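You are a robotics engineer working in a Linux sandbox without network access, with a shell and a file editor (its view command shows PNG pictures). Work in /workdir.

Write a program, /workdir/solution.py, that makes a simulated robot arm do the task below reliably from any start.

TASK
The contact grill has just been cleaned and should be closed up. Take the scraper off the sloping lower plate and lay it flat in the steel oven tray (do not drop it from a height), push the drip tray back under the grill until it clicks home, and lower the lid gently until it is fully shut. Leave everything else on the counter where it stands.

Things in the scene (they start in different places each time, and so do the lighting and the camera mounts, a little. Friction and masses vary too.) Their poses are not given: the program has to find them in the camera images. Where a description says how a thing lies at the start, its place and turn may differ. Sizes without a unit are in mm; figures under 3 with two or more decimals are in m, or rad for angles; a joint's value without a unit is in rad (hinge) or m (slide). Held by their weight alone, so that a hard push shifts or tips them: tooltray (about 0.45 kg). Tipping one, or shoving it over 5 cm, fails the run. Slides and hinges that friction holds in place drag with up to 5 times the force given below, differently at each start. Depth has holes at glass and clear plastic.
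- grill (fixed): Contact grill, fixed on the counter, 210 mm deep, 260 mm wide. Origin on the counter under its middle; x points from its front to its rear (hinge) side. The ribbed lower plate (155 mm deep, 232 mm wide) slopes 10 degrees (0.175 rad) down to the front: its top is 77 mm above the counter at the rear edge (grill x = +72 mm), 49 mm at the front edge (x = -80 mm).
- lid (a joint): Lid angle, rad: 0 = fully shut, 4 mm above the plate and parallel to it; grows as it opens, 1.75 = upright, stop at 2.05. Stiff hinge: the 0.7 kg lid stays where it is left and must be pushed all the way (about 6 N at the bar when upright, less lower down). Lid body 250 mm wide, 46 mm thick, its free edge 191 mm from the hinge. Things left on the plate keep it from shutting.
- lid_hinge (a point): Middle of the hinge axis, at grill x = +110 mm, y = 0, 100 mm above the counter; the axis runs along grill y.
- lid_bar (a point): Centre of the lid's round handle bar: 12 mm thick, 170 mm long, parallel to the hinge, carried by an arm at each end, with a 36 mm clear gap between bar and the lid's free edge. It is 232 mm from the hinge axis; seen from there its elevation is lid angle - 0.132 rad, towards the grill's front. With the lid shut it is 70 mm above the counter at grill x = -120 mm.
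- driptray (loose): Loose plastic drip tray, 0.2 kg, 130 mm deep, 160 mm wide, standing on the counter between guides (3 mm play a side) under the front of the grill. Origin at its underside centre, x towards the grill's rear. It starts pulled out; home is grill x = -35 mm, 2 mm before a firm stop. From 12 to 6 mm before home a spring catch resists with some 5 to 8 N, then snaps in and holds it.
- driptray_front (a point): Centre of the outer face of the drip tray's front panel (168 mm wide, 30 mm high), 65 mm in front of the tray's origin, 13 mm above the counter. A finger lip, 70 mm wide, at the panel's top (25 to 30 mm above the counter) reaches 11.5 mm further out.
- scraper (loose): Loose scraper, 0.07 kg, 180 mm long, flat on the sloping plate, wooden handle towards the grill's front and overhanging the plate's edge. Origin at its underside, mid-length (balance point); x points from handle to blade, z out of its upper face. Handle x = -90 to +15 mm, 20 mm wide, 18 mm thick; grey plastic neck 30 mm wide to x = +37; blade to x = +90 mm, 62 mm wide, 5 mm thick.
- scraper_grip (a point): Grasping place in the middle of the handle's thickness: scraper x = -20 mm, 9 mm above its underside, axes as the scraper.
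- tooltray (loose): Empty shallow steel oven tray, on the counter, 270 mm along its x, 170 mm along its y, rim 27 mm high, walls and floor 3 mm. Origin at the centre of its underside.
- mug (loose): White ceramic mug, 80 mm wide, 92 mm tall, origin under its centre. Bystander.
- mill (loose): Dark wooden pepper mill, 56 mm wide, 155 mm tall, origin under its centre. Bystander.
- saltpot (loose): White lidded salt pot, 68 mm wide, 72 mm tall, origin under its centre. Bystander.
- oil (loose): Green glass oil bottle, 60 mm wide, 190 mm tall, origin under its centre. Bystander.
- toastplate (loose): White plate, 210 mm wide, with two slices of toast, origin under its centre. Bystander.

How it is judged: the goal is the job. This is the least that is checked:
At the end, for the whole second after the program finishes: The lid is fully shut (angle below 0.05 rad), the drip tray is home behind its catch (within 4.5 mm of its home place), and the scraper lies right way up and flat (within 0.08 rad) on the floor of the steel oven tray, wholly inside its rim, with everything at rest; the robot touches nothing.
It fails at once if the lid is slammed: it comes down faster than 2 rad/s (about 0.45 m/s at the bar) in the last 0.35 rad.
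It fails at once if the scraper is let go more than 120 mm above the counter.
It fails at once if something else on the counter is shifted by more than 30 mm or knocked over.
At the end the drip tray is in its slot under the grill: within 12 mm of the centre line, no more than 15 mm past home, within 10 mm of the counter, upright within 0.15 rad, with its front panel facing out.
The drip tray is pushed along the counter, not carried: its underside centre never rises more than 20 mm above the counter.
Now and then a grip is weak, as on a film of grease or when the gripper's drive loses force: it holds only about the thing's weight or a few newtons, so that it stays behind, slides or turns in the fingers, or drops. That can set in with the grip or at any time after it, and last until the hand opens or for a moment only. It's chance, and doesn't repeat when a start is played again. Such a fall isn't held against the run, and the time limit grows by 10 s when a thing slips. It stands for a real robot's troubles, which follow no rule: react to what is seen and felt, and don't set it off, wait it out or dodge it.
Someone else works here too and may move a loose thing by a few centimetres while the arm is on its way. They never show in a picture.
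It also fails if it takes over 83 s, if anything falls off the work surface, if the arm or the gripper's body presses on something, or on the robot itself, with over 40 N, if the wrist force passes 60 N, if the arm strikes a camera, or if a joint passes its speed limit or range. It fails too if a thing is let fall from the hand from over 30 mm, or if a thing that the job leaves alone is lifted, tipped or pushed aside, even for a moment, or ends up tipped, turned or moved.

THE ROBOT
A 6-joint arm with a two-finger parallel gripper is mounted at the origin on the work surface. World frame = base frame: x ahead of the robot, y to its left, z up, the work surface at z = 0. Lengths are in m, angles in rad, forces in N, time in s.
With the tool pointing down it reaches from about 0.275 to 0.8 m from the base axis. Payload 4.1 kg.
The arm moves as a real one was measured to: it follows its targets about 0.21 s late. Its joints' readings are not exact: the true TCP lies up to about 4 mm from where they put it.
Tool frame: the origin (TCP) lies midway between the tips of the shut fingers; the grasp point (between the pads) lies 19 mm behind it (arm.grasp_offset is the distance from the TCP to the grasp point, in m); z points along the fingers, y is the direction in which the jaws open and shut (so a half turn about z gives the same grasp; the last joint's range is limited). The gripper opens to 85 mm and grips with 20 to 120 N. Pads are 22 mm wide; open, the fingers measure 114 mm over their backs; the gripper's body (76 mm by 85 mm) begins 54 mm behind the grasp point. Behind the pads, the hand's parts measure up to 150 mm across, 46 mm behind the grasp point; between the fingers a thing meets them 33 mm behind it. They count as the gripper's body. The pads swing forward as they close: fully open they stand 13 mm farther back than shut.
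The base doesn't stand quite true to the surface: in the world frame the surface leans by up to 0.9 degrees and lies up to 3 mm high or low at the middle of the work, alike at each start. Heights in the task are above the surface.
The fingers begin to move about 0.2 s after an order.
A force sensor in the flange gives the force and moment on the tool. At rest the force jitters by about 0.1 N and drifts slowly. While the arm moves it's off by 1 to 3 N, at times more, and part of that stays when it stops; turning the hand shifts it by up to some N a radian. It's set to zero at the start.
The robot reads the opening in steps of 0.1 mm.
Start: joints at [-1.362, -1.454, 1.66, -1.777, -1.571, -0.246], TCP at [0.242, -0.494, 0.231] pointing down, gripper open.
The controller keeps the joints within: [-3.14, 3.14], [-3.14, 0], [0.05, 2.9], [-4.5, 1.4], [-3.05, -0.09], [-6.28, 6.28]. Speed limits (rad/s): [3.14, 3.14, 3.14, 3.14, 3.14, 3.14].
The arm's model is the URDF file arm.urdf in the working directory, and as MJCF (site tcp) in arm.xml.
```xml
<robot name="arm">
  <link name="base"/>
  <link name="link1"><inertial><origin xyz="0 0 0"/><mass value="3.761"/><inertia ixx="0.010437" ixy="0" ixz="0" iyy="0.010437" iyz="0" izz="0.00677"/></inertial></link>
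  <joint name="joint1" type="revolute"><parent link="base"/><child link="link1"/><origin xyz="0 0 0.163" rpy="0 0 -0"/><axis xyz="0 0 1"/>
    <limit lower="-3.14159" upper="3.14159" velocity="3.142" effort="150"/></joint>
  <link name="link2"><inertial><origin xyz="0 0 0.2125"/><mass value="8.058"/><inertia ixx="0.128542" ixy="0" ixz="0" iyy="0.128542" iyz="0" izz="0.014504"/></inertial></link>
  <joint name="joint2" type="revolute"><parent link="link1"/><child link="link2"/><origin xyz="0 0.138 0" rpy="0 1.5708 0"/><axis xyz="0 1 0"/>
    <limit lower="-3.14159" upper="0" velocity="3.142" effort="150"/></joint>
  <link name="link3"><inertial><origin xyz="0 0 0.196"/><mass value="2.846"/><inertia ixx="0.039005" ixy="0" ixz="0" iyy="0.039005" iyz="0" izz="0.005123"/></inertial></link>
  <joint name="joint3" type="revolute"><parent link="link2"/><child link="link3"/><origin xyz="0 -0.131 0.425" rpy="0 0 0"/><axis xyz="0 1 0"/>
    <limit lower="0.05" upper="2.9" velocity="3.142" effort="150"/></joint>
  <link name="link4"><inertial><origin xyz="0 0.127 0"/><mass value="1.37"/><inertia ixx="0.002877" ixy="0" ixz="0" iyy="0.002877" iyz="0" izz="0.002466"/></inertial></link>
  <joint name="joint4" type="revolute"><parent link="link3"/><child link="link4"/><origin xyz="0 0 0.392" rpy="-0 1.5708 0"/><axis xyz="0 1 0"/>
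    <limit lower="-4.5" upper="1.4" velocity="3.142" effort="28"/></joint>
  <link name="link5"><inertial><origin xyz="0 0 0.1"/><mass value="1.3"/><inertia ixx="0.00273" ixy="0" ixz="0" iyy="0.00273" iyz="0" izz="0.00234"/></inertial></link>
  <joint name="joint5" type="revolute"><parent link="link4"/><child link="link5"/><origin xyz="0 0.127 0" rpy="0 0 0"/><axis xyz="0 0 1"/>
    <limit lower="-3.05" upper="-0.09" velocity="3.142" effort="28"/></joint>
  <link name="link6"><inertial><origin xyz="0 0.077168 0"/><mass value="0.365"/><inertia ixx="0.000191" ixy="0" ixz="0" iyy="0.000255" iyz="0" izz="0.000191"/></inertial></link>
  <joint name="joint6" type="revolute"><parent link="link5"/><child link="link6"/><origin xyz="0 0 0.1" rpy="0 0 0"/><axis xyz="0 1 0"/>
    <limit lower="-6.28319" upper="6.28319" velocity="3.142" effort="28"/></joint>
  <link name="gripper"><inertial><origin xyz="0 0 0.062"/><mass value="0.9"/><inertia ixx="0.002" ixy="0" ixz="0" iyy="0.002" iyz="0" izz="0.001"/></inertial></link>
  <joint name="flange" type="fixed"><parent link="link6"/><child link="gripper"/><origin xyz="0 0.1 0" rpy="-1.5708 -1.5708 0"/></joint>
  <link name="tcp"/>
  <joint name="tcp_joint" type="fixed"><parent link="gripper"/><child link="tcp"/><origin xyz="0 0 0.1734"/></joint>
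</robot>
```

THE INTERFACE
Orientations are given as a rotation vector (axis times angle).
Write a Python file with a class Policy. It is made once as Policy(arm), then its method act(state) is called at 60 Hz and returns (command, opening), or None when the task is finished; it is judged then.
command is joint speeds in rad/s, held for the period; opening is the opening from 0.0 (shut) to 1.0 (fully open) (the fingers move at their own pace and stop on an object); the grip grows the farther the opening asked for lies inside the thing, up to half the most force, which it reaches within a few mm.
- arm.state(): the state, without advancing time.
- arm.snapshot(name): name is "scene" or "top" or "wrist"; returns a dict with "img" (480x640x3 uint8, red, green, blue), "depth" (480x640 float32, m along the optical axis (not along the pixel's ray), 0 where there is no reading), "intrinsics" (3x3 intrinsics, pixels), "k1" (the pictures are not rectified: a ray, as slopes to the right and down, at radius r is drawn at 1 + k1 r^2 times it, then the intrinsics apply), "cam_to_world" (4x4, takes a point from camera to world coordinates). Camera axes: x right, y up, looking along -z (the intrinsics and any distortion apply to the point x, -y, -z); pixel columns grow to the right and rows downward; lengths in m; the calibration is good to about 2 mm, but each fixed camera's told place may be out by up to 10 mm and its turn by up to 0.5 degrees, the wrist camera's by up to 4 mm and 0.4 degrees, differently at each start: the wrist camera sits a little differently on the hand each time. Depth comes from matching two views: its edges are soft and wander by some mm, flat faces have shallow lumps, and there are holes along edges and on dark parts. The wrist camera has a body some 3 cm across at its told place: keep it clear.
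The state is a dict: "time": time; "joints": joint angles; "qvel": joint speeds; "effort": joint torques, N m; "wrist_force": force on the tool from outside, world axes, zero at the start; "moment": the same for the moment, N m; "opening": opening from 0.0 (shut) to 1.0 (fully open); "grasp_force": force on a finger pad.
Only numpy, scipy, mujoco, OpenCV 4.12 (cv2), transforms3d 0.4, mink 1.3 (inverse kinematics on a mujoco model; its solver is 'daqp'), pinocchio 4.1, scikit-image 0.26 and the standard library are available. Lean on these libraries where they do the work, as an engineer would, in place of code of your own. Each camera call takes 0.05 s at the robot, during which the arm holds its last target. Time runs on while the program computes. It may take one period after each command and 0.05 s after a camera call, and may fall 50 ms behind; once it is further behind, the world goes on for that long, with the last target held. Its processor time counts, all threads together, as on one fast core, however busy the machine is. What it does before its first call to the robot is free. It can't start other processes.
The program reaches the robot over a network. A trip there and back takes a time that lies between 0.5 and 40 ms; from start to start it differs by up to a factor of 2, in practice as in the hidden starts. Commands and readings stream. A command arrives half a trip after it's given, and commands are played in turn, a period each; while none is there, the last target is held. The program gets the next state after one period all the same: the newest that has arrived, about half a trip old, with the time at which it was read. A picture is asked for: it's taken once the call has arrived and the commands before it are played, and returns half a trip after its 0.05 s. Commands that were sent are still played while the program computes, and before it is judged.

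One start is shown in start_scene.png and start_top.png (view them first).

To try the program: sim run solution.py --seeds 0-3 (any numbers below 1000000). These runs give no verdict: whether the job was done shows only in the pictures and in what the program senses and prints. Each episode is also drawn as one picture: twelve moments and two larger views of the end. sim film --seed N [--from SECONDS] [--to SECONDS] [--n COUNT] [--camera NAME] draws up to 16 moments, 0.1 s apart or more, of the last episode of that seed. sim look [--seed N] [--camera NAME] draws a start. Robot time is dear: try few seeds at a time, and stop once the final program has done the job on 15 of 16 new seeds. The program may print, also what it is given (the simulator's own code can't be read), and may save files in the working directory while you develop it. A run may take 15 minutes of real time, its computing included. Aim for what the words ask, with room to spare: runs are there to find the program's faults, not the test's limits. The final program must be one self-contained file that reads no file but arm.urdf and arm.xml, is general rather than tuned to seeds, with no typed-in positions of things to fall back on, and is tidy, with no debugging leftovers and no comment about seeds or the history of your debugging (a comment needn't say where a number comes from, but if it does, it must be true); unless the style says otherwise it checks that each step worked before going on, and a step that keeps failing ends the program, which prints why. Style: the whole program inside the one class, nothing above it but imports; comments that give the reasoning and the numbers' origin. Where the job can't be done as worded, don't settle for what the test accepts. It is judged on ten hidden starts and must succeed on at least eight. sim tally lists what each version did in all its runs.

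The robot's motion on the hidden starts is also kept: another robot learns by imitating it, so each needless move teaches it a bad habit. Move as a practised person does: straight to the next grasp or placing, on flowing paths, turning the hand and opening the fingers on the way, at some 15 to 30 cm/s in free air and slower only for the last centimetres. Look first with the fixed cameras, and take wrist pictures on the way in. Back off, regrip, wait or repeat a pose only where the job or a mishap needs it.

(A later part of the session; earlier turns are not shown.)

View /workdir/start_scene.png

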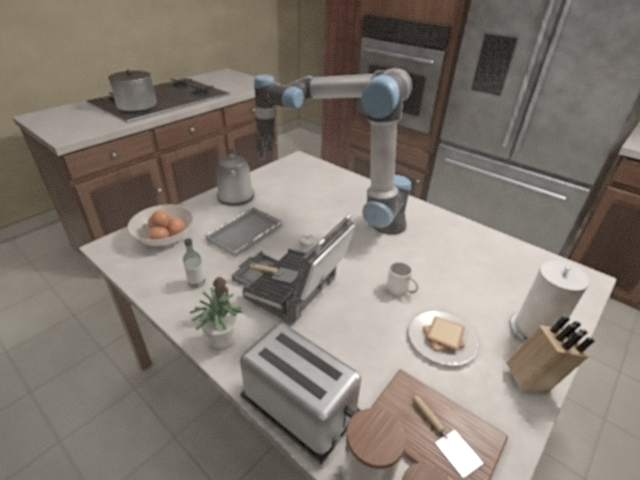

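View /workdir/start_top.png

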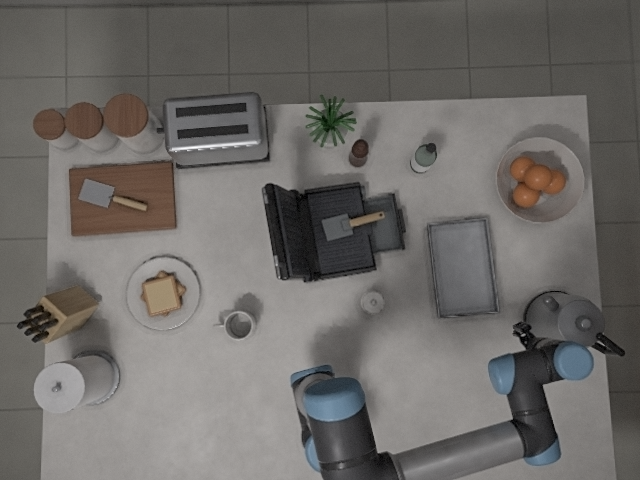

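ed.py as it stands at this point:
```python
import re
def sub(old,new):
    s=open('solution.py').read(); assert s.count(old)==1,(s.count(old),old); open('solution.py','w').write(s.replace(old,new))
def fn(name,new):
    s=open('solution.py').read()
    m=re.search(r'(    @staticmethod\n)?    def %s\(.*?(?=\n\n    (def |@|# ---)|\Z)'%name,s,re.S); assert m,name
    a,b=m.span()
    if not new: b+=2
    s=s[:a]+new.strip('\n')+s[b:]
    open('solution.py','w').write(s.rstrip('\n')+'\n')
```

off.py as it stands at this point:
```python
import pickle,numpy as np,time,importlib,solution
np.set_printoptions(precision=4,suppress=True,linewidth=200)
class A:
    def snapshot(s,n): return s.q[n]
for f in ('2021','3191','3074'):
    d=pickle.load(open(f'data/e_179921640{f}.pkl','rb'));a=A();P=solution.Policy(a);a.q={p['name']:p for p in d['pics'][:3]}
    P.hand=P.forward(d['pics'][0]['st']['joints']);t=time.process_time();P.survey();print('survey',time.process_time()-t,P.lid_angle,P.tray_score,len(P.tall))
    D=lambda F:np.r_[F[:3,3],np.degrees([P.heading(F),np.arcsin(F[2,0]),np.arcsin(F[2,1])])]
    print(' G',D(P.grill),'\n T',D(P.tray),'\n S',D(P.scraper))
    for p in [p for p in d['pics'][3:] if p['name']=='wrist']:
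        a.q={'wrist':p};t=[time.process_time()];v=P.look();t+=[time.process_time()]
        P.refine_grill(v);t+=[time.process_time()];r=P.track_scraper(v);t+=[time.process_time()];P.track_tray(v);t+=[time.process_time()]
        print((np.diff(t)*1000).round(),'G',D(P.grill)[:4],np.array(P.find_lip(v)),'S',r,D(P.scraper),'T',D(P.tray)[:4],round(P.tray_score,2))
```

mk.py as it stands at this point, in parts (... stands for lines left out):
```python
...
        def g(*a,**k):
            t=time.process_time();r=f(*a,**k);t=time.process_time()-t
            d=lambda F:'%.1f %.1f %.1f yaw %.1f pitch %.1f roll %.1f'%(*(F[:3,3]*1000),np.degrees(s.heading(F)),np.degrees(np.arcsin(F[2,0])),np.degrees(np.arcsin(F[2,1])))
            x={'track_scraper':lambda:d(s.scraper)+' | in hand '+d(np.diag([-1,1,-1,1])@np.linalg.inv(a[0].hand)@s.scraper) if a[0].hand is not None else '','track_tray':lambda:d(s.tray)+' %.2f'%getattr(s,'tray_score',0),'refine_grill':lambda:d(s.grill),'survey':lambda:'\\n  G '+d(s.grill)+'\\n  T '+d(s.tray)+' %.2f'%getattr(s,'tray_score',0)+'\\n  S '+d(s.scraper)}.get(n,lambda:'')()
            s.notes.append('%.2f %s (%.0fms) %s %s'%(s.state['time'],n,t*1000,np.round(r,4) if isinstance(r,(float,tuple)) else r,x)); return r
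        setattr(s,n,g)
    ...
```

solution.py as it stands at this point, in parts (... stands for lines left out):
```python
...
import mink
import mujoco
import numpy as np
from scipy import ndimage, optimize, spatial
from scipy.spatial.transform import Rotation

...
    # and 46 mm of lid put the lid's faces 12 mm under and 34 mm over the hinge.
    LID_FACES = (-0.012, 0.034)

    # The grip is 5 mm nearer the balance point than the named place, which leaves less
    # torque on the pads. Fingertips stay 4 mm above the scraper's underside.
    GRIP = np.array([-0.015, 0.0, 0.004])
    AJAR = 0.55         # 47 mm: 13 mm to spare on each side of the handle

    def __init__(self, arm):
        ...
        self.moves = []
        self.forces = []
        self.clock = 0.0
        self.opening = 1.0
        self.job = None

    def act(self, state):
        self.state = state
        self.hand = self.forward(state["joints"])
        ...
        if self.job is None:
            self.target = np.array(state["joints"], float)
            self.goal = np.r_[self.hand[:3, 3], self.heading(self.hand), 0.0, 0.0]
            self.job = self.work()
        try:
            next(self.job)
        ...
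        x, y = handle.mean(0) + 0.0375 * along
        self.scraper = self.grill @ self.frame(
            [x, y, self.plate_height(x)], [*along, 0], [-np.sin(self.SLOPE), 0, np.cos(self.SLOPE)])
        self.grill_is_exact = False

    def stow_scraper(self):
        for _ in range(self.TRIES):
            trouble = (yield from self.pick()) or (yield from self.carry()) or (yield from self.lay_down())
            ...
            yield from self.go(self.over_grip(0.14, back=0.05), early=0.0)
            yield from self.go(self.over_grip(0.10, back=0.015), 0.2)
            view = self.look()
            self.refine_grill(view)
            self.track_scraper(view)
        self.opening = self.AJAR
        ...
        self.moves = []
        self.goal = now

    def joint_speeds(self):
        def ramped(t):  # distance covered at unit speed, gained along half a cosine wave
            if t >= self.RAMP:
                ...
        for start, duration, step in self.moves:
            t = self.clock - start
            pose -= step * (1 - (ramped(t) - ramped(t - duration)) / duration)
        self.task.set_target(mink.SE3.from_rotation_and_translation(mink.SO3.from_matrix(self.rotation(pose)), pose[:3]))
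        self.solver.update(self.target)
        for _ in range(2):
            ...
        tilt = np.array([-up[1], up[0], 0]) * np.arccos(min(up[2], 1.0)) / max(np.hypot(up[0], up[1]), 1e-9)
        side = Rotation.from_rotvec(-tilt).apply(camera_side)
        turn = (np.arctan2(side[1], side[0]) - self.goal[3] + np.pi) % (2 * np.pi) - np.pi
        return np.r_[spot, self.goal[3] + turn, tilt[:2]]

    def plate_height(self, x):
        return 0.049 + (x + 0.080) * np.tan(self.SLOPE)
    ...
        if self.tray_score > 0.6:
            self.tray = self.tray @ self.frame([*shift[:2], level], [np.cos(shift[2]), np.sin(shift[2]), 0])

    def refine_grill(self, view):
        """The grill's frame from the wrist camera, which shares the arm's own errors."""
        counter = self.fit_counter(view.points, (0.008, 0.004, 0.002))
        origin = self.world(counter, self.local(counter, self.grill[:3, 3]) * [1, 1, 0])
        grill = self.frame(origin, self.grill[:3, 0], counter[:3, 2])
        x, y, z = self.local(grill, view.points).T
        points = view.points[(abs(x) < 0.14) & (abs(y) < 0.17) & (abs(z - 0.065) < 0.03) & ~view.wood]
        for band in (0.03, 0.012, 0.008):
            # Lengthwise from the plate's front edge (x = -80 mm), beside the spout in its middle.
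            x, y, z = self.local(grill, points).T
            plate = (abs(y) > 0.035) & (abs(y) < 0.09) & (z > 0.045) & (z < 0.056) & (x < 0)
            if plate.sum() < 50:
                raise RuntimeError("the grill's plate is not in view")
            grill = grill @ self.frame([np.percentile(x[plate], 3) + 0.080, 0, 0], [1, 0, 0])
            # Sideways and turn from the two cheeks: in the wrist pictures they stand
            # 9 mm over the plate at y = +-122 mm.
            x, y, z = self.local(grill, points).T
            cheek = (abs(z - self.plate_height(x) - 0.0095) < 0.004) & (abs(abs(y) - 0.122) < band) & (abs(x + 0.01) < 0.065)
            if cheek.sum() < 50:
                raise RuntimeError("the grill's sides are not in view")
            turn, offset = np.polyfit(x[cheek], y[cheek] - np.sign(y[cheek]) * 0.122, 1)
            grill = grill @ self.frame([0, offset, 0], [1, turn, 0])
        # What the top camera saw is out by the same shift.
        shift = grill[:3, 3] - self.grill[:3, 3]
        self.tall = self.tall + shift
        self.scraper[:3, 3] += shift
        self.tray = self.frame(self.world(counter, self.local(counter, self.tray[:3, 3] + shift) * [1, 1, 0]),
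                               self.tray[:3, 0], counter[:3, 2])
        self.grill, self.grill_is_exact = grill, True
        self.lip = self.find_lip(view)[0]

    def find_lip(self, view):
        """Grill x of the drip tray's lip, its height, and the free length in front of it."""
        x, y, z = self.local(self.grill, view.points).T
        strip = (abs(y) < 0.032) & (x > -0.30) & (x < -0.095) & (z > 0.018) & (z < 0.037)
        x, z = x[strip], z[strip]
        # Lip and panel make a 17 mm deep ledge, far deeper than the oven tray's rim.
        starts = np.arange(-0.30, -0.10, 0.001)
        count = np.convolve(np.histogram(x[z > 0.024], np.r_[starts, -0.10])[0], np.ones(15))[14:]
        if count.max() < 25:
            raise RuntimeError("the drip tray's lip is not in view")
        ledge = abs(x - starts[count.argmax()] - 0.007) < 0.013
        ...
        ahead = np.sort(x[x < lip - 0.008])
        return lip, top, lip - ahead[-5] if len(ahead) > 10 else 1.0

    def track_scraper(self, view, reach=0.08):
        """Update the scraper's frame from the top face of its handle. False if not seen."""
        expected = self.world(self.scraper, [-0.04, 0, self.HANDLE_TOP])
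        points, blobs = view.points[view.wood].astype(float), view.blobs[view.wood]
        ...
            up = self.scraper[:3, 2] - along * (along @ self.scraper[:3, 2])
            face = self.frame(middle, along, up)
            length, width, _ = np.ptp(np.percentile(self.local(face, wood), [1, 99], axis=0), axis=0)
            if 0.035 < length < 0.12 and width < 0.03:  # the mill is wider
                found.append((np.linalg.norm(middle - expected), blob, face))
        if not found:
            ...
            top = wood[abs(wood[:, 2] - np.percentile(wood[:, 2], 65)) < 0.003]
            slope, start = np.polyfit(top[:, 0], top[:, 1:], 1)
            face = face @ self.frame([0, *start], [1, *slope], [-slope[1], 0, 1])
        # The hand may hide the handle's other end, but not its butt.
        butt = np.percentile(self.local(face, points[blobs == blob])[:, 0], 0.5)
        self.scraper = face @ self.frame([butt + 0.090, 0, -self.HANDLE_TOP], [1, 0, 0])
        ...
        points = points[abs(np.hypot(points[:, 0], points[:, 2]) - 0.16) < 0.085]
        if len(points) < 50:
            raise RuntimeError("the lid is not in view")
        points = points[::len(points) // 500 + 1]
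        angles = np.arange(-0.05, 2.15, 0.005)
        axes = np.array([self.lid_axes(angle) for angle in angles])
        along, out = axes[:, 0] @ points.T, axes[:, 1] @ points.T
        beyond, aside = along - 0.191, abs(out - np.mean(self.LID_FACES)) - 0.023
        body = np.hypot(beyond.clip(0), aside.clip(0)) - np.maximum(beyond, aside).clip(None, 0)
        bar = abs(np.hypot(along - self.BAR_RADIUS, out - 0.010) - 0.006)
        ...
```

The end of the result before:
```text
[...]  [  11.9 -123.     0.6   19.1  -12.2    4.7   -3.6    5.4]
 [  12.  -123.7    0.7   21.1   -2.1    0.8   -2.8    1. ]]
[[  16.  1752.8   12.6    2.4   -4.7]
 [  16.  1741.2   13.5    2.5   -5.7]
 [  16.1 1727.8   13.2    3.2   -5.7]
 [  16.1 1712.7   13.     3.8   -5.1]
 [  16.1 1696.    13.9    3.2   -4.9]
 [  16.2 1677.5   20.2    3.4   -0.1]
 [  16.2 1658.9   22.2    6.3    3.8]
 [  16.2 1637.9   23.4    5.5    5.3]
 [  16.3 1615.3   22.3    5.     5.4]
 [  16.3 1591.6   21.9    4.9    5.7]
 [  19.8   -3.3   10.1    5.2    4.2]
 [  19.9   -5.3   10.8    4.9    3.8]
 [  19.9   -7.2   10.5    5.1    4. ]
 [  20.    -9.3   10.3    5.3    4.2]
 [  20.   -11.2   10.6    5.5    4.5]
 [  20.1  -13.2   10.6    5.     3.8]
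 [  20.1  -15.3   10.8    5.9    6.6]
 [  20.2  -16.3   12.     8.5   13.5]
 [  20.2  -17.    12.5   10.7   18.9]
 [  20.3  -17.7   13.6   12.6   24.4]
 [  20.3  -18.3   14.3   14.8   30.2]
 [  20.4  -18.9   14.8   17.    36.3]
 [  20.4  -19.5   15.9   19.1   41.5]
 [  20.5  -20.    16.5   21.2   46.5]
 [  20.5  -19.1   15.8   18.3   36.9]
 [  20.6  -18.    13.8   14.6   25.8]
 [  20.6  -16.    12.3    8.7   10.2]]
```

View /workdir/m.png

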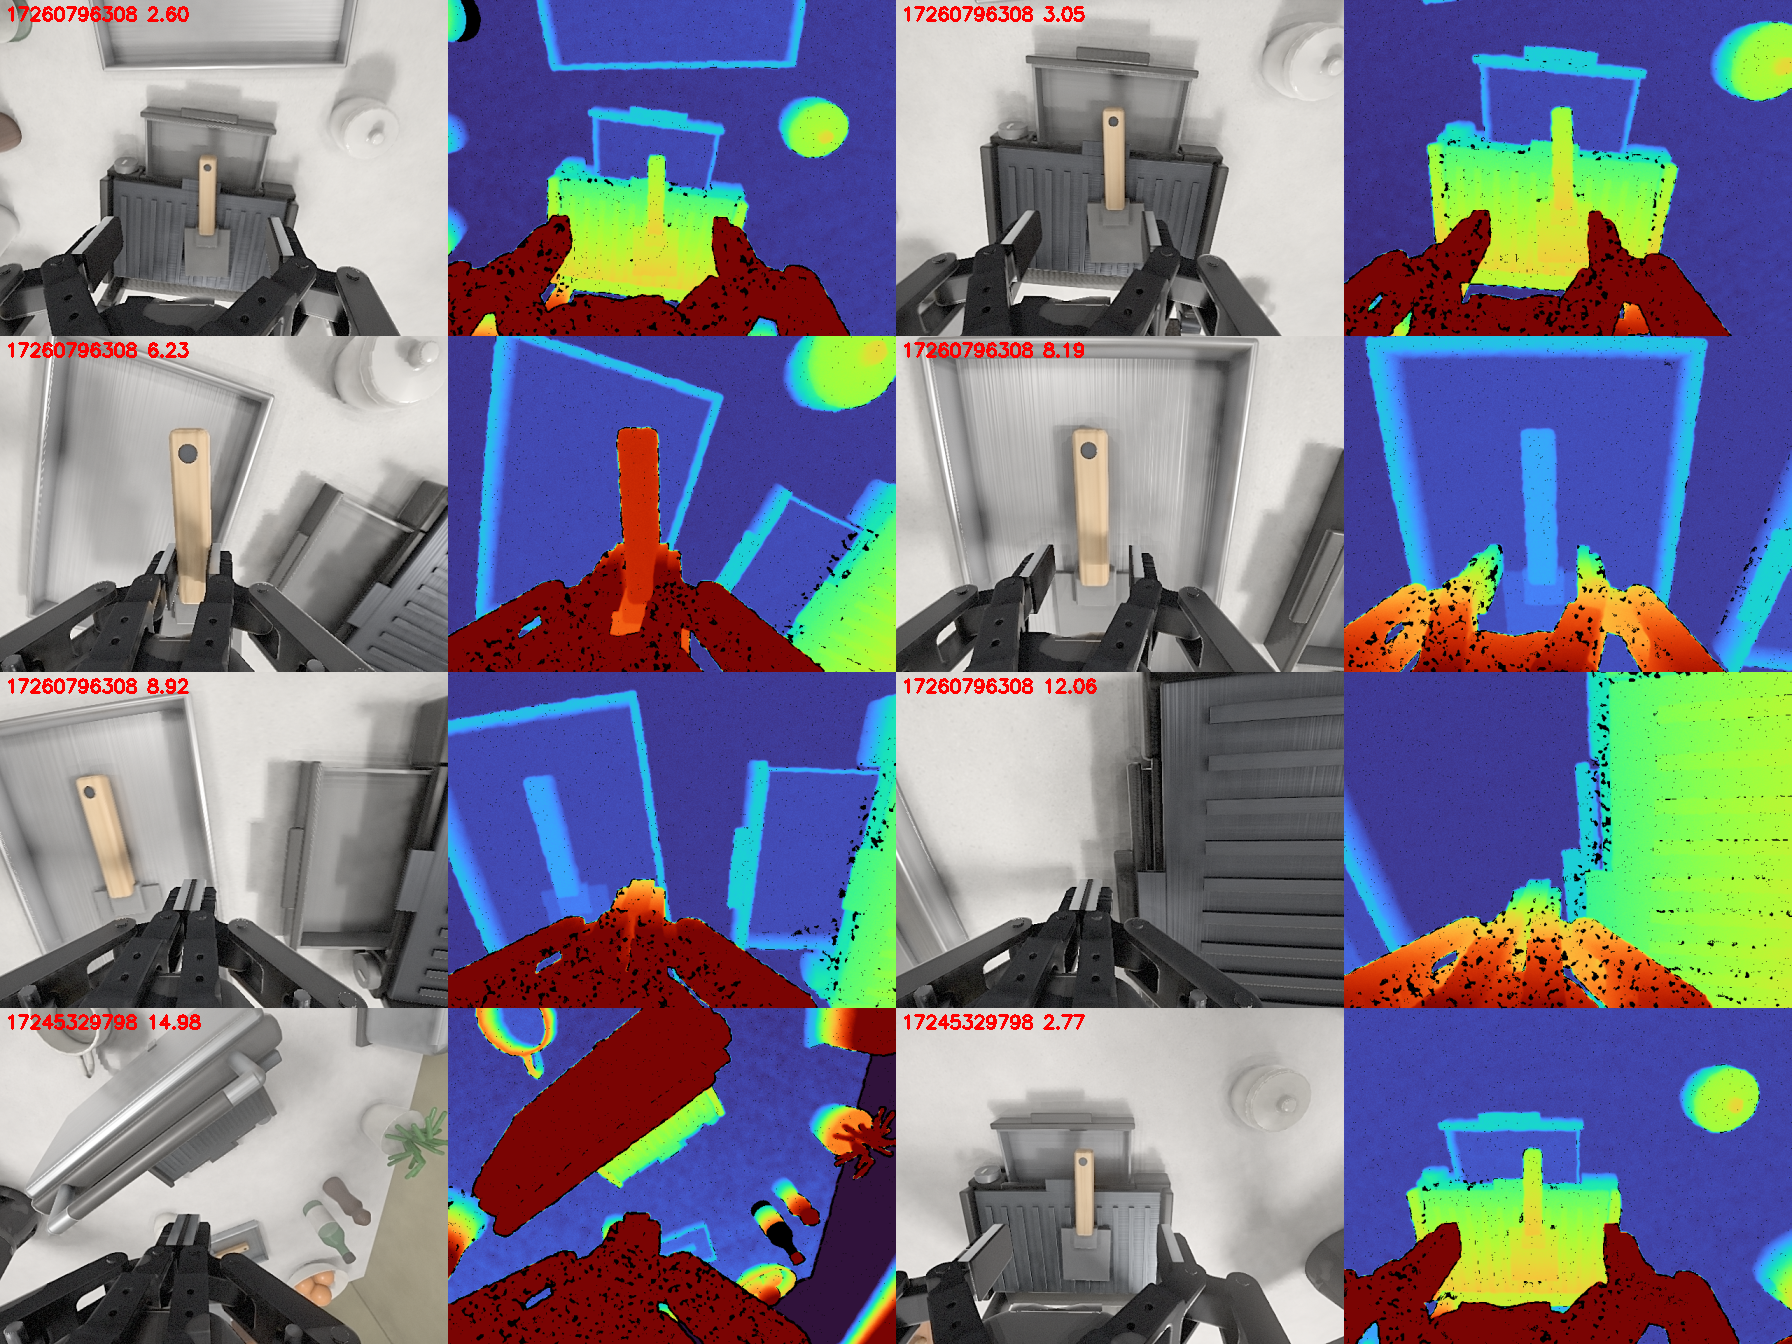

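```bash
cd /workdir; cat > e2.py <<'E'
from ed import *
s=open('solution.py').read()
a=s.index('    def stow_scraper'); b=s.index('    def joint_speeds')
s=s[:a]+'''    def report(self, trouble):
        print(f"{self.state['time']:.1f} s: {trouble}")

    # ------------------------------------------------------------------ the scraper

    def stow_scraper(self):
        """Each step returns what went wrong, or None. After a mishap the work starts over."""
        yield from self.come_to_grill()
        for _ in range(self.TRIES):
            trouble = (yield from self.pick()) or (yield from self.carry()) or (yield from self.lay_down())
            if not trouble:
                return
            self.report(trouble)
            yield from self.find_scraper_again()
            if self.scraper_is_stowed():
                return
        raise RuntimeError(f"could not put the scraper into the oven tray: {trouble}")

    def over_grip(self, height, back=0.0):
        """Hand square to the scraper, the camera on the handle's side and so away from the lid."""
        up = self.at_most_tilted(self.scraper[:3, 2], 0.5)
        spot = self.world(self.scraper, self.grip - [back, 0, 0]) + height * up
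        return self.pose(spot, -self.scraper[:3, 0], up)

    def come_to_grill(self):
        yield from self.go(self.over_grip(0.125, back=0.025))
        yield from self.go(self.over_grip(0.075), 0.2)
        view = self.look()
        self.refine_grill(view)
        self.track_scraper(view)

    def pick(self):
        """Come down on the handle, looking all the way, since someone may move it meanwhile."""
        self.opening = self.ajar
        for _ in range(self.TRIES):
            for height, speed in ((0.04, 0.15), (0.014, 0.08)):
                aim = self.over_grip(height)
                yield from self.go(aim, speed)
                if not self.track_scraper(self.look()):
                    self.halt()
                    return "lost sight of the scraper"
                if np.linalg.norm(self.over_grip(height)[:3] - aim[:3]) > 0.007:
                    self.halt()  # the fingertips are still above the handle: line up afresh
                    yield from self.go(self.over_grip(0.045), 0.12)
                    yield from self.wait(0.15)
                    break
            else:
                break
        else:
            return "the scraper will not keep still"
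        blocked = self.feeler(self.scraper[:3, 2], 8)
        if (yield from self.touch(self.over_grip(0), self.CREEP if self.wary else 0.06, blocked, settle=0.25)):
            return "the fingers landed on something"
        self.opening = 0.0  # the fingers start 0.2 s later, just as the arm arrives
        yield from self.wait(1.0, lambda: self.state["grasp_force"] > 15)
        if not self.holding():
            return "the fingers missed the handle"
        self.held = np.linalg.inv(self.hand) @ self.scraper
        return None

    def holding(self):
        return 0.014 < self.state["opening"] * 0.085 < 0.029  # the handle is 20 mm wide

    def over_tray(self, height, droop_left=1.0):
        """Hand pose that holds the scraper's lowest end `height` over its place in the tray.

        If the scraper has turned in the fingers the hand leans to level it, by 0.35 rad at
        most. The droop that is left goes as `droop_left` goes to 0: the scraper then pivots
        on its low end, as one lays down a stick.
        """
        laid = self.tray @ self.frame([0, 0, 0.003 + height], [self.blade_end, 0, 0])
        hand = laid @ np.linalg.inv(self.held)
        pose = self.pose(hand[:3, 3], hand[:3, 0], self.at_most_tilted(-hand[:3, 2], 0.35))
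        droop = droop_left * np.arcsin(-(self.rotation(pose) @ self.held[:3, 0]) @ self.tray[:3, 2])
        low_end = np.array([0.09 * np.sign(droop), 0, 0])
        pose[:3] = self.world(laid, low_end + Rotation.from_euler("y", droop).apply(self.local(laid, pose[:3]) - low_end))
        return pose

    def carry(self):
        """Take the scraper over the tray, low, so that a slip is no long fall."""
        lifted = self.goal + [0, 0, 0.045, 0, 0, 0]
        lifted[2] = max(lifted[2], self.grill[2, 3] + (0.125 if self.wary else 0.10))
        # The scraper fits only lengthwise: take the shorter turn, if that swings clear.
        options = []
        for self.blade_end in (1, -1):
            end = self.over_tray(self.FLIGHT)
            room = self.clearance(np.vstack([np.linspace(lifted, end, 10), self.over_tray(0)]), with_scraper=True)
            options.append((min(room, self.ROOM), -abs(end[3] - lifted[3]), self.blade_end))
        self.blade_end = max(options)[2]

        def slipped():
            if self.holding():
                self.scraper = self.hand @ self.held
            return not self.holding()

        if (yield from self.go(lifted, 0.16, slipped)):
            return "the scraper slipped out"
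        # Each picture shows where the tray is by now, and how the scraper sits in the fingers.
        for share, height, speed in ((0.4, self.FLIGHT, self.FAST), (1, self.FLIGHT, self.FAST), (1, 0.03, 0.14)):
            aim = self.over_tray(height)
            if (yield from self.go(np.r_[(self.goal + share * (aim - self.goal))[:2], aim[2],
                                         (self.goal + share * (aim - self.goal))[3:]], speed, slipped)):
                return "the scraper slipped out"
            view = self.look()
            self.track_tray(view)
            self.scraper = view.hand @ self.held
            if self.track_scraper(view, reach=0.06):
                self.held = np.linalg.inv(view.hand) @ self.scraper
        if np.linalg.norm((self.over_tray(0.03) - self.goal)[:3]) > 0.012:
            self.halt()  # still above the rim: line up afresh
            if (yield from self.go(self.over_tray(0.04), 0.15, slipped)):
                return "the scraper slipped out"
        return None

    def lay_down(self):
        """Lower the scraper until the tray is felt, let go, and check it on the way up."""
        drooping = np.linalg.norm(self.over_tray(0) - self.over_tray(0, 0)) > 0.004
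        # Pivoting in a firm grip takes some newtons, which are not yet the landing.
        pressed = self.feeler(self.tray[:3, 2], 14 if drooping else 3.5)
        path = [(self.over_tray(0.006), self.CREEP if self.wary else 0.08)]
        if drooping:
            path += [(self.over_tray(0, left), 0.04) for left in (1.0, 0.7, 0.4, 0.15)]
        for pose, speed in path + [(self.over_tray(-0.008, 0), 0.011)]:
            if (yield from self.touch(pose, speed, lambda: pressed() or not self.holding())):
                break
        else:
            yield from self.touch(self.goal, self.CREEP, pressed, settle=0.3)
        self.scraper = self.hand @ self.held
        self.opening = self.ajar
        yield from self.wait(0.5, lambda: self.state["grasp_force"] < 1)
        yield from self.go(self.goal + [0, 0, 0.065, 0, 0, 0], 0.18)
        view = self.look()
        self.track_tray(view)
        if self.track_scraper(view) and self.scraper_is_stowed():
            return None
        return "the scraper does not lie flat in the tray"

    def scraper_is_stowed(self):
        """Its corners are inside the walls and nearer to the floor than to the rim."""
        outline = [[-0.09, -0.01, 0], [-0.09, 0.01, 0], [0.09, -0.031, 0], [0.09, 0.031, 0]]
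        corners = self.local(self.tray, self.world(self.scraper, outline))
        return bool((abs(corners) < [0.135, 0.085, 0.012]).all())

    def find_scraper_again(self):
        """Look down on where the scraper was last known, from higher up if need be."""
        self.opening = 1.0
        last = self.scraper[:3, 3]
        side = self.rotation(self.goal)[:, 0]
        for height, turn in ((0.125, 0), (0.23, 0), (0.23, 2.1), (0.23, 2.1)):
            view_pose = self.pose([*last[:2], self.grill[2, 3] + height], side, [0, 0, 1]) + [0, 0, 0, turn, 0, 0]
            side = self.rotation(view_pose)[:, 0]
            yield from self.go(self.pose(view_pose[:3], side, [0, 0, 1]), 0.2)
            yield from self.wait(0.4)
            view = self.look()
            self.scraper = self.frame(last, self.scraper[:3, 0] * [1, 1, 0])
            if self.track_scraper(view, reach=0.3, whole=True):
                break
        else:
            raise RuntimeError("the scraper is nowhere to be seen")
        self.track_tray(view)
        self.choose_grip(view)

    def choose_grip(self, view):
        """The grip nearest to the usual one that leaves the fingers room among the things around."""
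        points = self.local(self.scraper, view.points[~view.wood])
        x, y, z = points[(abs(points) < 0.12).all(1) & (points[:, 2] > 0.001)].T
        options = []
        for along in (self.GRIP[0], -0.02, -0.032, -0.044, -0.056, -0.068):
            for ajar in (self.AJAR, 0.4):
                for tip in (self.GRIP[2], 0.008):
                    # The hand's outline: pads, the fingers' backs, then links and body.
                    wide = ajar * 0.0425 + np.interp(z - tip, [0.006, 0.008, 0.035, 0.06], [0.010, 0.017, 0.017, 0.06])
                    deep = np.interp(z - tip, [0.035, 0.06], [0.014, 0.04])
                    hits = np.sum((z > tip - 0.001) & (abs(x - along) < deep) & (abs(y) < wide) & (abs(y) > 0.014))
                    options.append((max(hits, 8), len(options), np.array([along, 0, tip]), ajar))
        _, choice, self.grip, self.ajar = min(options)
        # Lying as it should on the plate, it is no more of a risk than at first.
        on_plate = self.local(self.grill, self.scraper[:3, 3])
        self.wary = choice > 0 or abs(on_plate[2] - self.plate_height(on_plate[0])) > 0.004

    # ------------------------------------------------------------------ the drip tray

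    def push_drip_tray(self):
        """Push on the lip with the back of the shut fingers, through the catch to the firm stop."""
        side = np.sign(self.rotation(self.goal)[:, 0] @ self.grill[:3, 1])  # the camera's side
        inwards = self.grill[:3, 0]

        def at(x, z):
            return self.pose(self.world(self.grill, [x, 0, z]), side * self.grill[:3, 1],
                             self.grill[:3, :3] @ [0, -side * np.sin(lean), np.cos(lean)])

        # Leaning the hand swings the camera away from a bottle beside the grill.
        options = []
        for lean in (0.0, 0.15, 0.3):
            room = self.clearance([at(x, 0.012) for x in np.linspace(self.lip - 0.02, self.LIP_HOME, 4)])
            options.append((min(room, self.ROOM / 2), -lean))
        lean = -max(options)[1]

        self.opening = 0.0
        for _ in range(self.TRIES):
            for height, speed in ((0.07, self.FAST), (0.038, 0.1)):
                yield from self.go(at(self.lip - self.standoff(), height), speed)
                view = self.look()
                self.track_tray(view)
                self.track_lip(view)
            standoff = self.standoff()
            x = self.lip - standoff
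            if np.linalg.norm((at(x, 0.038) - self.goal)[:3]) > 0.006:
                self.halt()  # still above lip and rim: line up afresh
                yield from self.go(at(x, 0.045), 0.12)
                yield from self.wait(0.15)
            # The fingers are 14 mm thick at the tips and 29 mm from 10 mm up. Where the oven
            # tray stands too near for their full thickness, only the tips go down.
            z = self.lip_top - (0.018 if standoff > 0.019 else 0.008)
            if standoff < 0:
                yield from self.touch(at(x, z), 0.01, self.feeler(self.grill[:3, 2], 3), settle=0.3)
                yield from self.go(self.goal + np.r_[0.025 * inwards - 0.0002 * self.grill[:3, 2], 0, 0, 0], 0.05)
                yield from self.wait(0.2)
            elif not (yield from self.touch(at(x, z), 0.09 if standoff > 0.019 else self.CREEP,
                                            self.feeler(self.grill[:3, 2], 12), settle=0.12)):
                # The catch takes up to 8 N, so 14 N is the stop. The fast part ends 10 mm short of it.
                stopped = self.feeler(-inwards, 14)
                if not (yield from self.touch(at(self.LIP_HOME - 0.022, z), 0.1, stopped)):
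                    yield from self.touch(at(self.LIP_HOME, z), 0.018, stopped, settle=0.3)
                self.goal[:3] -= 0.004 * inwards  # let go of the lip before rising
            yield from self.go(self.goal + np.r_[self.grill[:3, :3] @ [-0.008, 0, 0.075], 0, 0, 0], 0.2)
            # Short of the catch the lip would stand 8 mm or more out.
            if self.track_lip(self.look()) and self.lip > self.LIP_HOME - 0.0045:
                return
            self.report(f"the drip tray is still {1000 * (self.LIP_HOME - self.lip):.0f} mm out")
        raise RuntimeError("the drip tray does not go home")

    def standoff(self):
        """How far before the lip the fingers go down: 22 mm, or midway to the oven tray.

        With no room even for the fingertips it is negative: they then press on top of the
        lip and drag the tray in a little first.
        """
        ahead = np.arange(0, 0.045, 0.001)
        strip = np.stack(np.broadcast_arrays(self.lip - ahead[:, None], [-0.013, 0.013], 0), -1)
        x, y, _ = self.local(self.tray, self.world(self.grill, strip)).T
        gap = ahead[(self.off_rim(x, y) < 0.0015).any(0)].min(initial=0.044)
        return gap / 2 if gap > 0.02 else -0.008

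    # ------------------------------------------------------------------ the lid

    def lid_axes(self, angle):
        """In the grill's frame: along the lid towards its free edge, and out of its back."""
        c, s = np.cos(angle - self.SLOPE), np.sin(angle - self.SLOPE)
        return np.array([-c, 0 * c, s]).T, np.array([s, 0 * c, c]).T

    def on_lid(self, angle, radius, gap=0.0):
        """Hand pose with the fingertips' front edge `gap` off the lid's back, `radius` from the hinge.

        The fingers meet the open lid at 28 degrees, which keeps the hand off the bar, and the
        shut one at 85, which keeps the wrist above the things in front of the grill.
        """
        along, out = self.lid_axes(angle)
        slant = np.radians(np.interp(angle, [0, 2.05], [85, 28]))
        up = along * np.cos(slant) + out * np.sin(slant)
        rear = out * np.cos(slant) - along * np.sin(slant)
        spot = self.HINGE + radius * along + (self.LID_FACES[1] + gap) * out + 0.011 * rear
        return self.pose(self.world(self.grill, spot), self.grill[:3, :3] @ rear, self.grill[:3, :3] @ up)

    def shut_lid(self):
        """Reach over the bar and stroke the lid shut with the fingertips: there is no grip to lose."""
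        start, behind = self.goal.copy(), self.on_lid(self.lid_angle, self.PRESS_RADIUS)
        along, out = self.lid_axes(self.lid_angle)
        for radius, gap, share in ((0.268, -0.050, 0.6), (0.268, 0.045, 0.85), (0.215, 0.068, 1.0)):
            spot = self.world(self.grill, self.HINGE + radius * along + gap * out)
            yield from self.go(np.r_[spot, (start + share * (behind - start))[3:]])
            if share == 0.85:
                self.lid_angle = self.fit_lid(self.local(self.grill, self.look().points))
        for _ in range(self.TRIES):
            felt = yield from self.stroke_lid()
            yield from self.go(self.on_lid(felt, self.PRESS_RADIUS, gap=0.05), 0.15)
            yield from self.wait(0.35)
            self.lid_angle = self.fit_lid(self.local(self.grill, self.look().points))
            if self.lid_angle < 0.03 and felt < 0.06:
                return
            self.report(f"the lid is still open by {self.lid_angle:.2f} rad")
        raise RuntimeError("the lid does not shut")

    def stroke_lid(self):
        """Follow the lid's arc until its stop is felt. Returns the angle there."""
        angle, radius, rate = self.lid_angle + 0.09, self.PRESS_RADIUS, 0.0
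        yield from self.go(self.on_lid(angle, radius), 0.2)
        rest = self.force(12)
        while angle > -0.07:
            along, out = (self.grill[:3, :3] @ axis for axis in self.lid_axes(angle + rate * self.LAG))
            push = rest - self.force(6)
            press = -push @ out
            # The hinge's drag is steady, so the stop shows as a quick rise.
            rise = (self.force() - np.mean(self.forces[:12], axis=0)) @ out
            if np.linalg.norm(push) > 52 or (angle < 0.06 and angle < self.lid_angle - 0.02 and rise > 5):
                break
            # The stop is some 18 N/mm stiff and the arm heeds a halt 0.1 s late. The harder the
            # hinge drags, the less force there is to spare, and the slower the last millimetres.
            cruise, creep = np.interp(press, [18, 30], [0.8, 0.45]), np.interp(press, [14, 30], [0.05, 0.018])
            rate = min(rate + 1.5 * self.DT, cruise, max(creep, 3.5 * cruise * (angle - 0.005)))
            angle -= rate * self.DT
            # Rubbing towards the hinge would work against the push, so the tips drift outwards,
            # and they give way to any rubbing beyond the sensor's 5 N of drift.
            rubbing = push @ along - 0.2 * press
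            radius += (0.004 * rate - 0.00015 * (rubbing - np.clip(rubbing, -5, 5))) * self.DT
            radius = np.clip(radius, self.PRESS_RADIUS - 0.01, self.PRESS_RADIUS + 0.012)
            self.goal = self.on_lid(angle, radius)
            yield
        self.halt()
        self.goal[:3] += 0.001 * out
        return angle + rate * self.LAG

    # ------------------------------------------------------------------ motion

    def go(self, pose, speed=FAST, stop=None):
        """Straight move. Returns as it begins to brake, so that the next move blends in.

        If `stop()` comes true on the way it brakes there and returns True.
        """
        start, step = self.clock, pose - self.goal
        duration = max(np.linalg.norm(step[:3]) / speed, np.linalg.norm(step[3:]) / self.TURN, self.DT)
        self.moves.append((start, duration, step))
        self.goal = pose.copy()
        if not (yield from self.wait(duration, stop)):
            return False
        done = max(self.clock - start, 1e-6) / duration
        self.moves[-1] = (start, done * duration, done * step)
        self.goal -= (1 - done) * step
        return True

    def touch(self, pose, speed, felt, settle=0.0):
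        """A move that halts at once, and returns True, on contact up to `settle` after its end."""
        contact = (yield from self.go(pose, speed, felt)) or (yield from self.wait(settle, felt))
        if contact:
            self.halt()
        return contact

    def wait(self, duration, stop=None):
        for _ in range(round(duration / self.DT)):
            if stop is not None and stop():
                return True
            yield
        return False

    def halt(self):
        """Set the target back to where the hand is, or the arm would run on for its lag."""
        self.moves = []
        self.goal[3] = self.heading_sent
        self.goal = self.pose(self.hand[:3, 3], self.hand[:3, 0], -self.hand[:3, 2])

    def feeler(self, direction, newtons):
        """A test for new force along `direction`. The sensor's zero wanders, so it is taken now."""
        rest = self.force(12)
        return lambda: (self.force() - rest) @ direction > newtons

'''+s[b:]
open('solution.py','w').write(s)
sub("        self.task.set_target(mink","        self.heading_sent = pose[3]\n        self.task.set_target(mink")
sub("        self.grill_is_exact = False\n","")
sub("    TRIES = 4\n","""    CREEP = 0.02        # where something hard may be in the way: at most some 45 N before the arm halts
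    ROOM = 0.04         # distance from bystanders that counts as ample
    FLIGHT = 0.09       # the carried scraper's height over the tray's floor: above the 72 mm salt pot
    TRIES = 4
""")
sub('''    # The grip is 5 mm nearer the balance point than the named place, which leaves less
    # torque on the pads. Fingertips stay 4 mm above the scraper's underside.
    GRIP = np.array([-0.015, 0.0, 0.004])
''','''    PRESS_RADIUS = 0.163  # far out for leverage, yet short of the lid's rounded edge

    # Near the balance point, for little torque on the 22 mm pads, which still stay 12 mm
    # from the neck. The fingertips stay 4 mm above the scraper's underside.
    GRIP = np.array([-0.008, 0.0, 0.004])
''')
sub("        self.opening = 1.0\n        self.job","        self.opening = 1.0\n        self.grip, self.ajar = self.GRIP, self.AJAR\n        self.wary = False  # set once the scraper has come to lie somewhere unplanned\n        self.job")
sub("            self.job = self.work()","            self.first_yaw = self.goal[3]\n            self.job = self.work()")
sub("        return np.r_[spot, self.goal[3] + turn, tilt[:2]]\n",'''        yaw = self.goal[3] + turn
        if not -4.3 < yaw - self.first_yaw < 5.0:  # the last joint would run out: turn the other way
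            yaw -= 2 * np.pi * np.sign(yaw - self.first_yaw)
        return np.r_[spot, yaw, tilt[:2]]

    @staticmethod
    def at_most_tilted(up, limit):
        tilt = min(np.arccos(np.clip(up[2], -1, 1)), limit)
        return np.r_[np.sin(tilt) * up[:2] / max(np.hypot(up[0], up[1]), 1e-9), np.cos(tilt)]
''')
fn('refine_grill','''
    def refine_grill(self, view):
        """The grill's frame from the wrist camera, which shares the arm's own errors."""
        counter = self.fit_counter(view.points, (0.008, 0.004, 0.002))

        def on_counter(frame, shift=0.0):
            origin = self.world(counter, self.local(counter, frame[:3, 3] + shift) * [1, 1, 0])
            return self.frame(origin, frame[:3, 0], counter[:3, 2])

        grill = on_counter(self.grill)
        x, y, z = self.local(grill, view.points).T
        points = view.points[(abs(x) < 0.14) & (abs(y) < 0.17) & (abs(z - 0.065) < 0.03) & ~view.wood]
        for band in (0.035, 0.012, 0.007):
            # Sideways from the two cheeks, which the pictures show 9 mm over the plate at y = +-122 mm.
            x, y, z = self.local(grill, points).T
            over = z - self.plate_height(x)
            level = np.median(over[(abs(x) < 0.05) & (abs(y) < 0.1)])
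            cheek = (abs(over - level - 0.0105) < 0.004) & (abs(abs(y) - 0.122) < band) & (abs(x + 0.02) < 0.06)
            offsets = [np.median(y[cheek & (side * y > 0)]) - side * 0.122
                       for side in (-1, 1) if np.sum(cheek & (side * y > 0)) > 25]
            if not offsets:
                raise RuntimeError("the grill's sides are not in view")
            y = y - np.mean(offsets)
            # Lengthwise and turn from the plate's front edge (x = -80 mm), beside the spout in its middle.
            plate = (abs(z - 0.0505) < 0.0055) & (x < 0)
            strips = [(middle, x[plate & (abs(y - middle) < 0.005)])
                      for middle in np.outer([-1, 1], np.arange(0.035, 0.11, 0.01)).ravel()]
            edge = np.array([(middle, np.percentile(strip, 3)) for middle, strip in strips if len(strip) > 15])
            if len(edge) < 8:
                raise RuntimeError("the grill's plate is not in view")
            turn, front = stats.siegelslopes(edge[:, 1], edge[:, 0])
            grill = grill @ self.frame([front + 0.080, np.mean(offsets), 0], [1, -turn, 0])
        # What the top camera saw is out by the same shift.
        shift = grill[:3, 3] - self.grill[:3, 3]
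        self.tall = self.tall + shift
        self.scraper[:3, 3] += shift
        self.grill, self.tray = grill, on_counter(self.tray, shift)
        if not self.track_lip(view):
            raise RuntimeError("the drip tray is not in view")
''')
sub("optimize, spatial","optimize, spatial, stats")
fn('find_lip','''
    def track_lip(self, view):
        """Update the grill x of the drip tray's lip and the lip's height. False if not seen."""
        x, y, z = self.local(self.grill, view.points).T
        strip = (abs(y) < 0.032) & (abs(x + 0.175) < 0.08) & (abs(z - 0.030) < 0.007)
        beside_tray = self.off_rim(*self.local(self.tray, view.points[strip]).T[:2]) > 0.01
        x, z = x[strip][beside_tray], z[strip][beside_tray]
        if len(x) < 40:
            return False
        # Lip and panel make one ledge, some 17 mm deep.
        ledge = abs(x - np.median(x)) < 0.015
        self.lip_top = float(np.median(z[ledge]))
        self.lip = float(np.percentile(x[ledge & (z > self.lip_top - 0.003)], 3))
        return True
''')
sub('''    def track_scraper(self, view, reach=0.08):
        """Update the scraper's frame from the top face of its handle. False if not seen."""''','''    def track_scraper(self, view, reach=0.08, whole=False):
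        """Update the scraper's frame from the top face of its handle. False if not seen.

        With `whole` the full handle must show, and which end is which is found anew.
        """''')
sub("if 0.035 < length < 0.12 and","if (0.092 if whole else 0.035) < length < 0.12 and")
sub("        # The hand may hide the handle's other","""        if whole:
            # Just beyond one end lies the neck, which the pictures show 8 mm under the handle's top.
            x, y, z = self.local(face, view.points[~view.wood]).T
            x = x - np.mean(np.percentile(self.local(face, points[blobs == blob])[:, 0], [1, 99]))
            neck = (abs(abs(x) - 0.064) < 0.008) & (abs(y) < 0.013) & (abs(z + 0.008) < 0.003)
            if np.sum(neck & (x < 0)) > 2 * np.sum(neck & (x > 0)) + 10:
                face = face @ np.diag([-1, -1, 1, 1])
            flush = (abs(abs(x) - 0.095) < 0.025) & (abs(y) < 0.025) & (abs(z) < 0.003)
            under = (abs(abs(x) - 0.095) < 0.025) & (abs(y) < 0.025) & (z < -0.003)
            if any(np.sum(flush & end) > 4 * np.sum(under & end) + 100 for end in (x > 0, x < 0)) and neck.sum() < 10:
                raise RuntimeError("the scraper has landed upside down")
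        # The hand may hide the handle's other""")
sub("""        points = points[::len(points) // 500 + 1]
        angles = np.arange(-0.05, 2.15, 0.005)
        axes = np.array([self.lid_axes(angle) for angle in angles])
        along, out = axes[:, 0] @ points.T, axes[:, 1] @ points.T
""","""        points = points[::len(points) // 250 + 1]
        angles = np.arange(-0.05, 2.15, 0.008)
        along, out = (np.einsum("ak,pk->ap", axes, points) for axes in self.lid_axes(angles))
""")
E
python e2.py; sed -i "s/'find_lip'/'track_lip'/; s/'refine_grill':lambda/'track_lip':lambda:'%.1f top %.1f standoff %.1f'%(s.lip*1e3,s.lip_top*1e3,s.standoff()*1e3),'refine_grill':lambda/" mk.py
cat > off.py <<'E'
import pickle,numpy as np,time,glob,solution
np.set_printoptions(precision=4,suppress=True,linewidth=200)
class A:
    def snapshot(s,n): return s.q[n]
for f in sorted(glob.glob('data/r_*.pkl')):
    d=pickle.load(open(f,'rb'));a=A();P=solution.Policy(a);a.q={p['name']:p for p in d['pics'][:2]}
    P.hand=P.forward(d['pics'][0]['joints']);P.survey();G,T,S=P.grill,P.tray,P.scraper
    D=lambda F:np.r_[F[:3,3],np.degrees([P.heading(F),np.arcsin(F[2,0]),np.arcsin(F[2,1])])]
    print(f,D(G))
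    for p in d['pics'][2:5]:
      for off in (0,.02,-.02):
        P.grill,P.tray,P.scraper=G@P.frame([off,off,0],[1,off*3,0]) if 0 else G.copy(),T.copy(),S.copy();P.grill[:2,3]+=off/2;P.tray[:2,3]+=off/2
        a.q={'wrist':p};v=P.look();t=time.process_time();P.refine_grill(v);print(' ',round((time.process_time()-t)*1000),D(P.grill),P.lip)
E
python off.py
```

```text
data/r_17245329798.pkl [  0.4484   0.1189  -0.0064 112.       0.2184  -0.3075]
  12 [  0.4522   0.1064  -0.0006 112.6431   0.0306  -0.0524] -0.171231210231781
  9 [  0.4522   0.1064  -0.0006 112.6431   0.0306  -0.0524] -0.171231210231781
  8 [  0.4522   0.1064  -0.0006 112.6431   0.0306  -0.0524] -0.17123164236545563
  8 [  0.452    0.1063  -0.0009 112.8569   0.0023  -0.0439] -0.17160888016223907
  13 [  0.452    0.1063  -0.0009 112.857    0.0023  -0.0439] -0.17160890996456146
  16 [  0.452    0.1063  -0.0009 112.857    0.0023  -0.0439] -0.17160890996456146
  17 [  0.4521   0.1062  -0.001  112.5895  -0.0081  -0.0455] -0.17140460014343262
  17 [  0.4522   0.1062  -0.001  112.5896  -0.0081  -0.0455] -0.17140449583530426
  17 [  0.4521   0.1062  -0.001  112.5895  -0.0081  -0.0455] -0.17140458524227142
data/r_17260796308.pkl [ 0.524  -0.0129  0.008  78.0006  0.1069 -0.5678]
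  12 [ 0.5107 -0.0147 -0.0033 78.2377 -0.2264  0.1785] -0.1826084852218628
  11 [ 0.5107 -0.0147 -0.0033 78.2377 -0.2264  0.1785] -0.182608500123024
  9 [ 0.5107 -0.0147 -0.0033 78.2377 -0.2264  0.1785] -0.1826084852218628
  9 [ 0.511  -0.0148 -0.0032 78.1235 -0.0957  0.1978] -0.18303190171718597
  9 [ 0.511  -0.0148 -0.0032 78.1235 -0.0957  0.1978] -0.18303191661834717
  8 [ 0.511  -0.0148 -0.0032 78.1235 -0.0957  0.1978] -0.18303190171718597
  9 [ 0.5112 -0.0154 -0.0031 78.0928 -0.1023  0.1965] -0.1826566755771637
  9 [ 0.5112 -0.0154 -0.0031 78.0928 -0.1023  0.1965] -0.1826566904783249
  9 [ 0.5112 -0.0154 -0.0031 78.0928 -0.1023  0.1965] -0.1826566904783249
data/r_17265418786.pkl [ 0.6357 -0.0161  0.0018 76.0001  0.064  -0.2034]
  8 [ 0.6261 -0.0159 -0.0008 75.2873 -0.1652 -0.3532] -0.17151571810245514
  8 [ 0.6261 -0.0159 -0.0008 75.2874 -0.1652 -0.3532] -0.17151549458503723
  8 [ 0.6261 -0.0159 -0.0008 75.2875 -0.1652 -0.3532] -0.17151525616645813
  9 [ 0.6263 -0.0161 -0.0009 75.2832 -0.1072 -0.406 ] -0.17175179719924927
  9 [ 0.6263 -0.0161 -0.0009 75.2832 -0.1072 -0.406 ] -0.17175181210041046
  9 [ 0.6263 -0.0161 -0.0009 75.2843 -0.1072 -0.406 ] -0.1717538684606552
  10 [ 0.626  -0.0162 -0.0007 75.2362 -0.1415 -0.4085] -0.17182500660419464
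  9 [ 0.626  -0.0162 -0.0007 75.2356 -0.1415 -0.4085] -0.17182564735412598
  10 [ 0.626  -0.0162 -0.0007 75.2362 -0.1415 -0.4085] -0.17182503640651703
```

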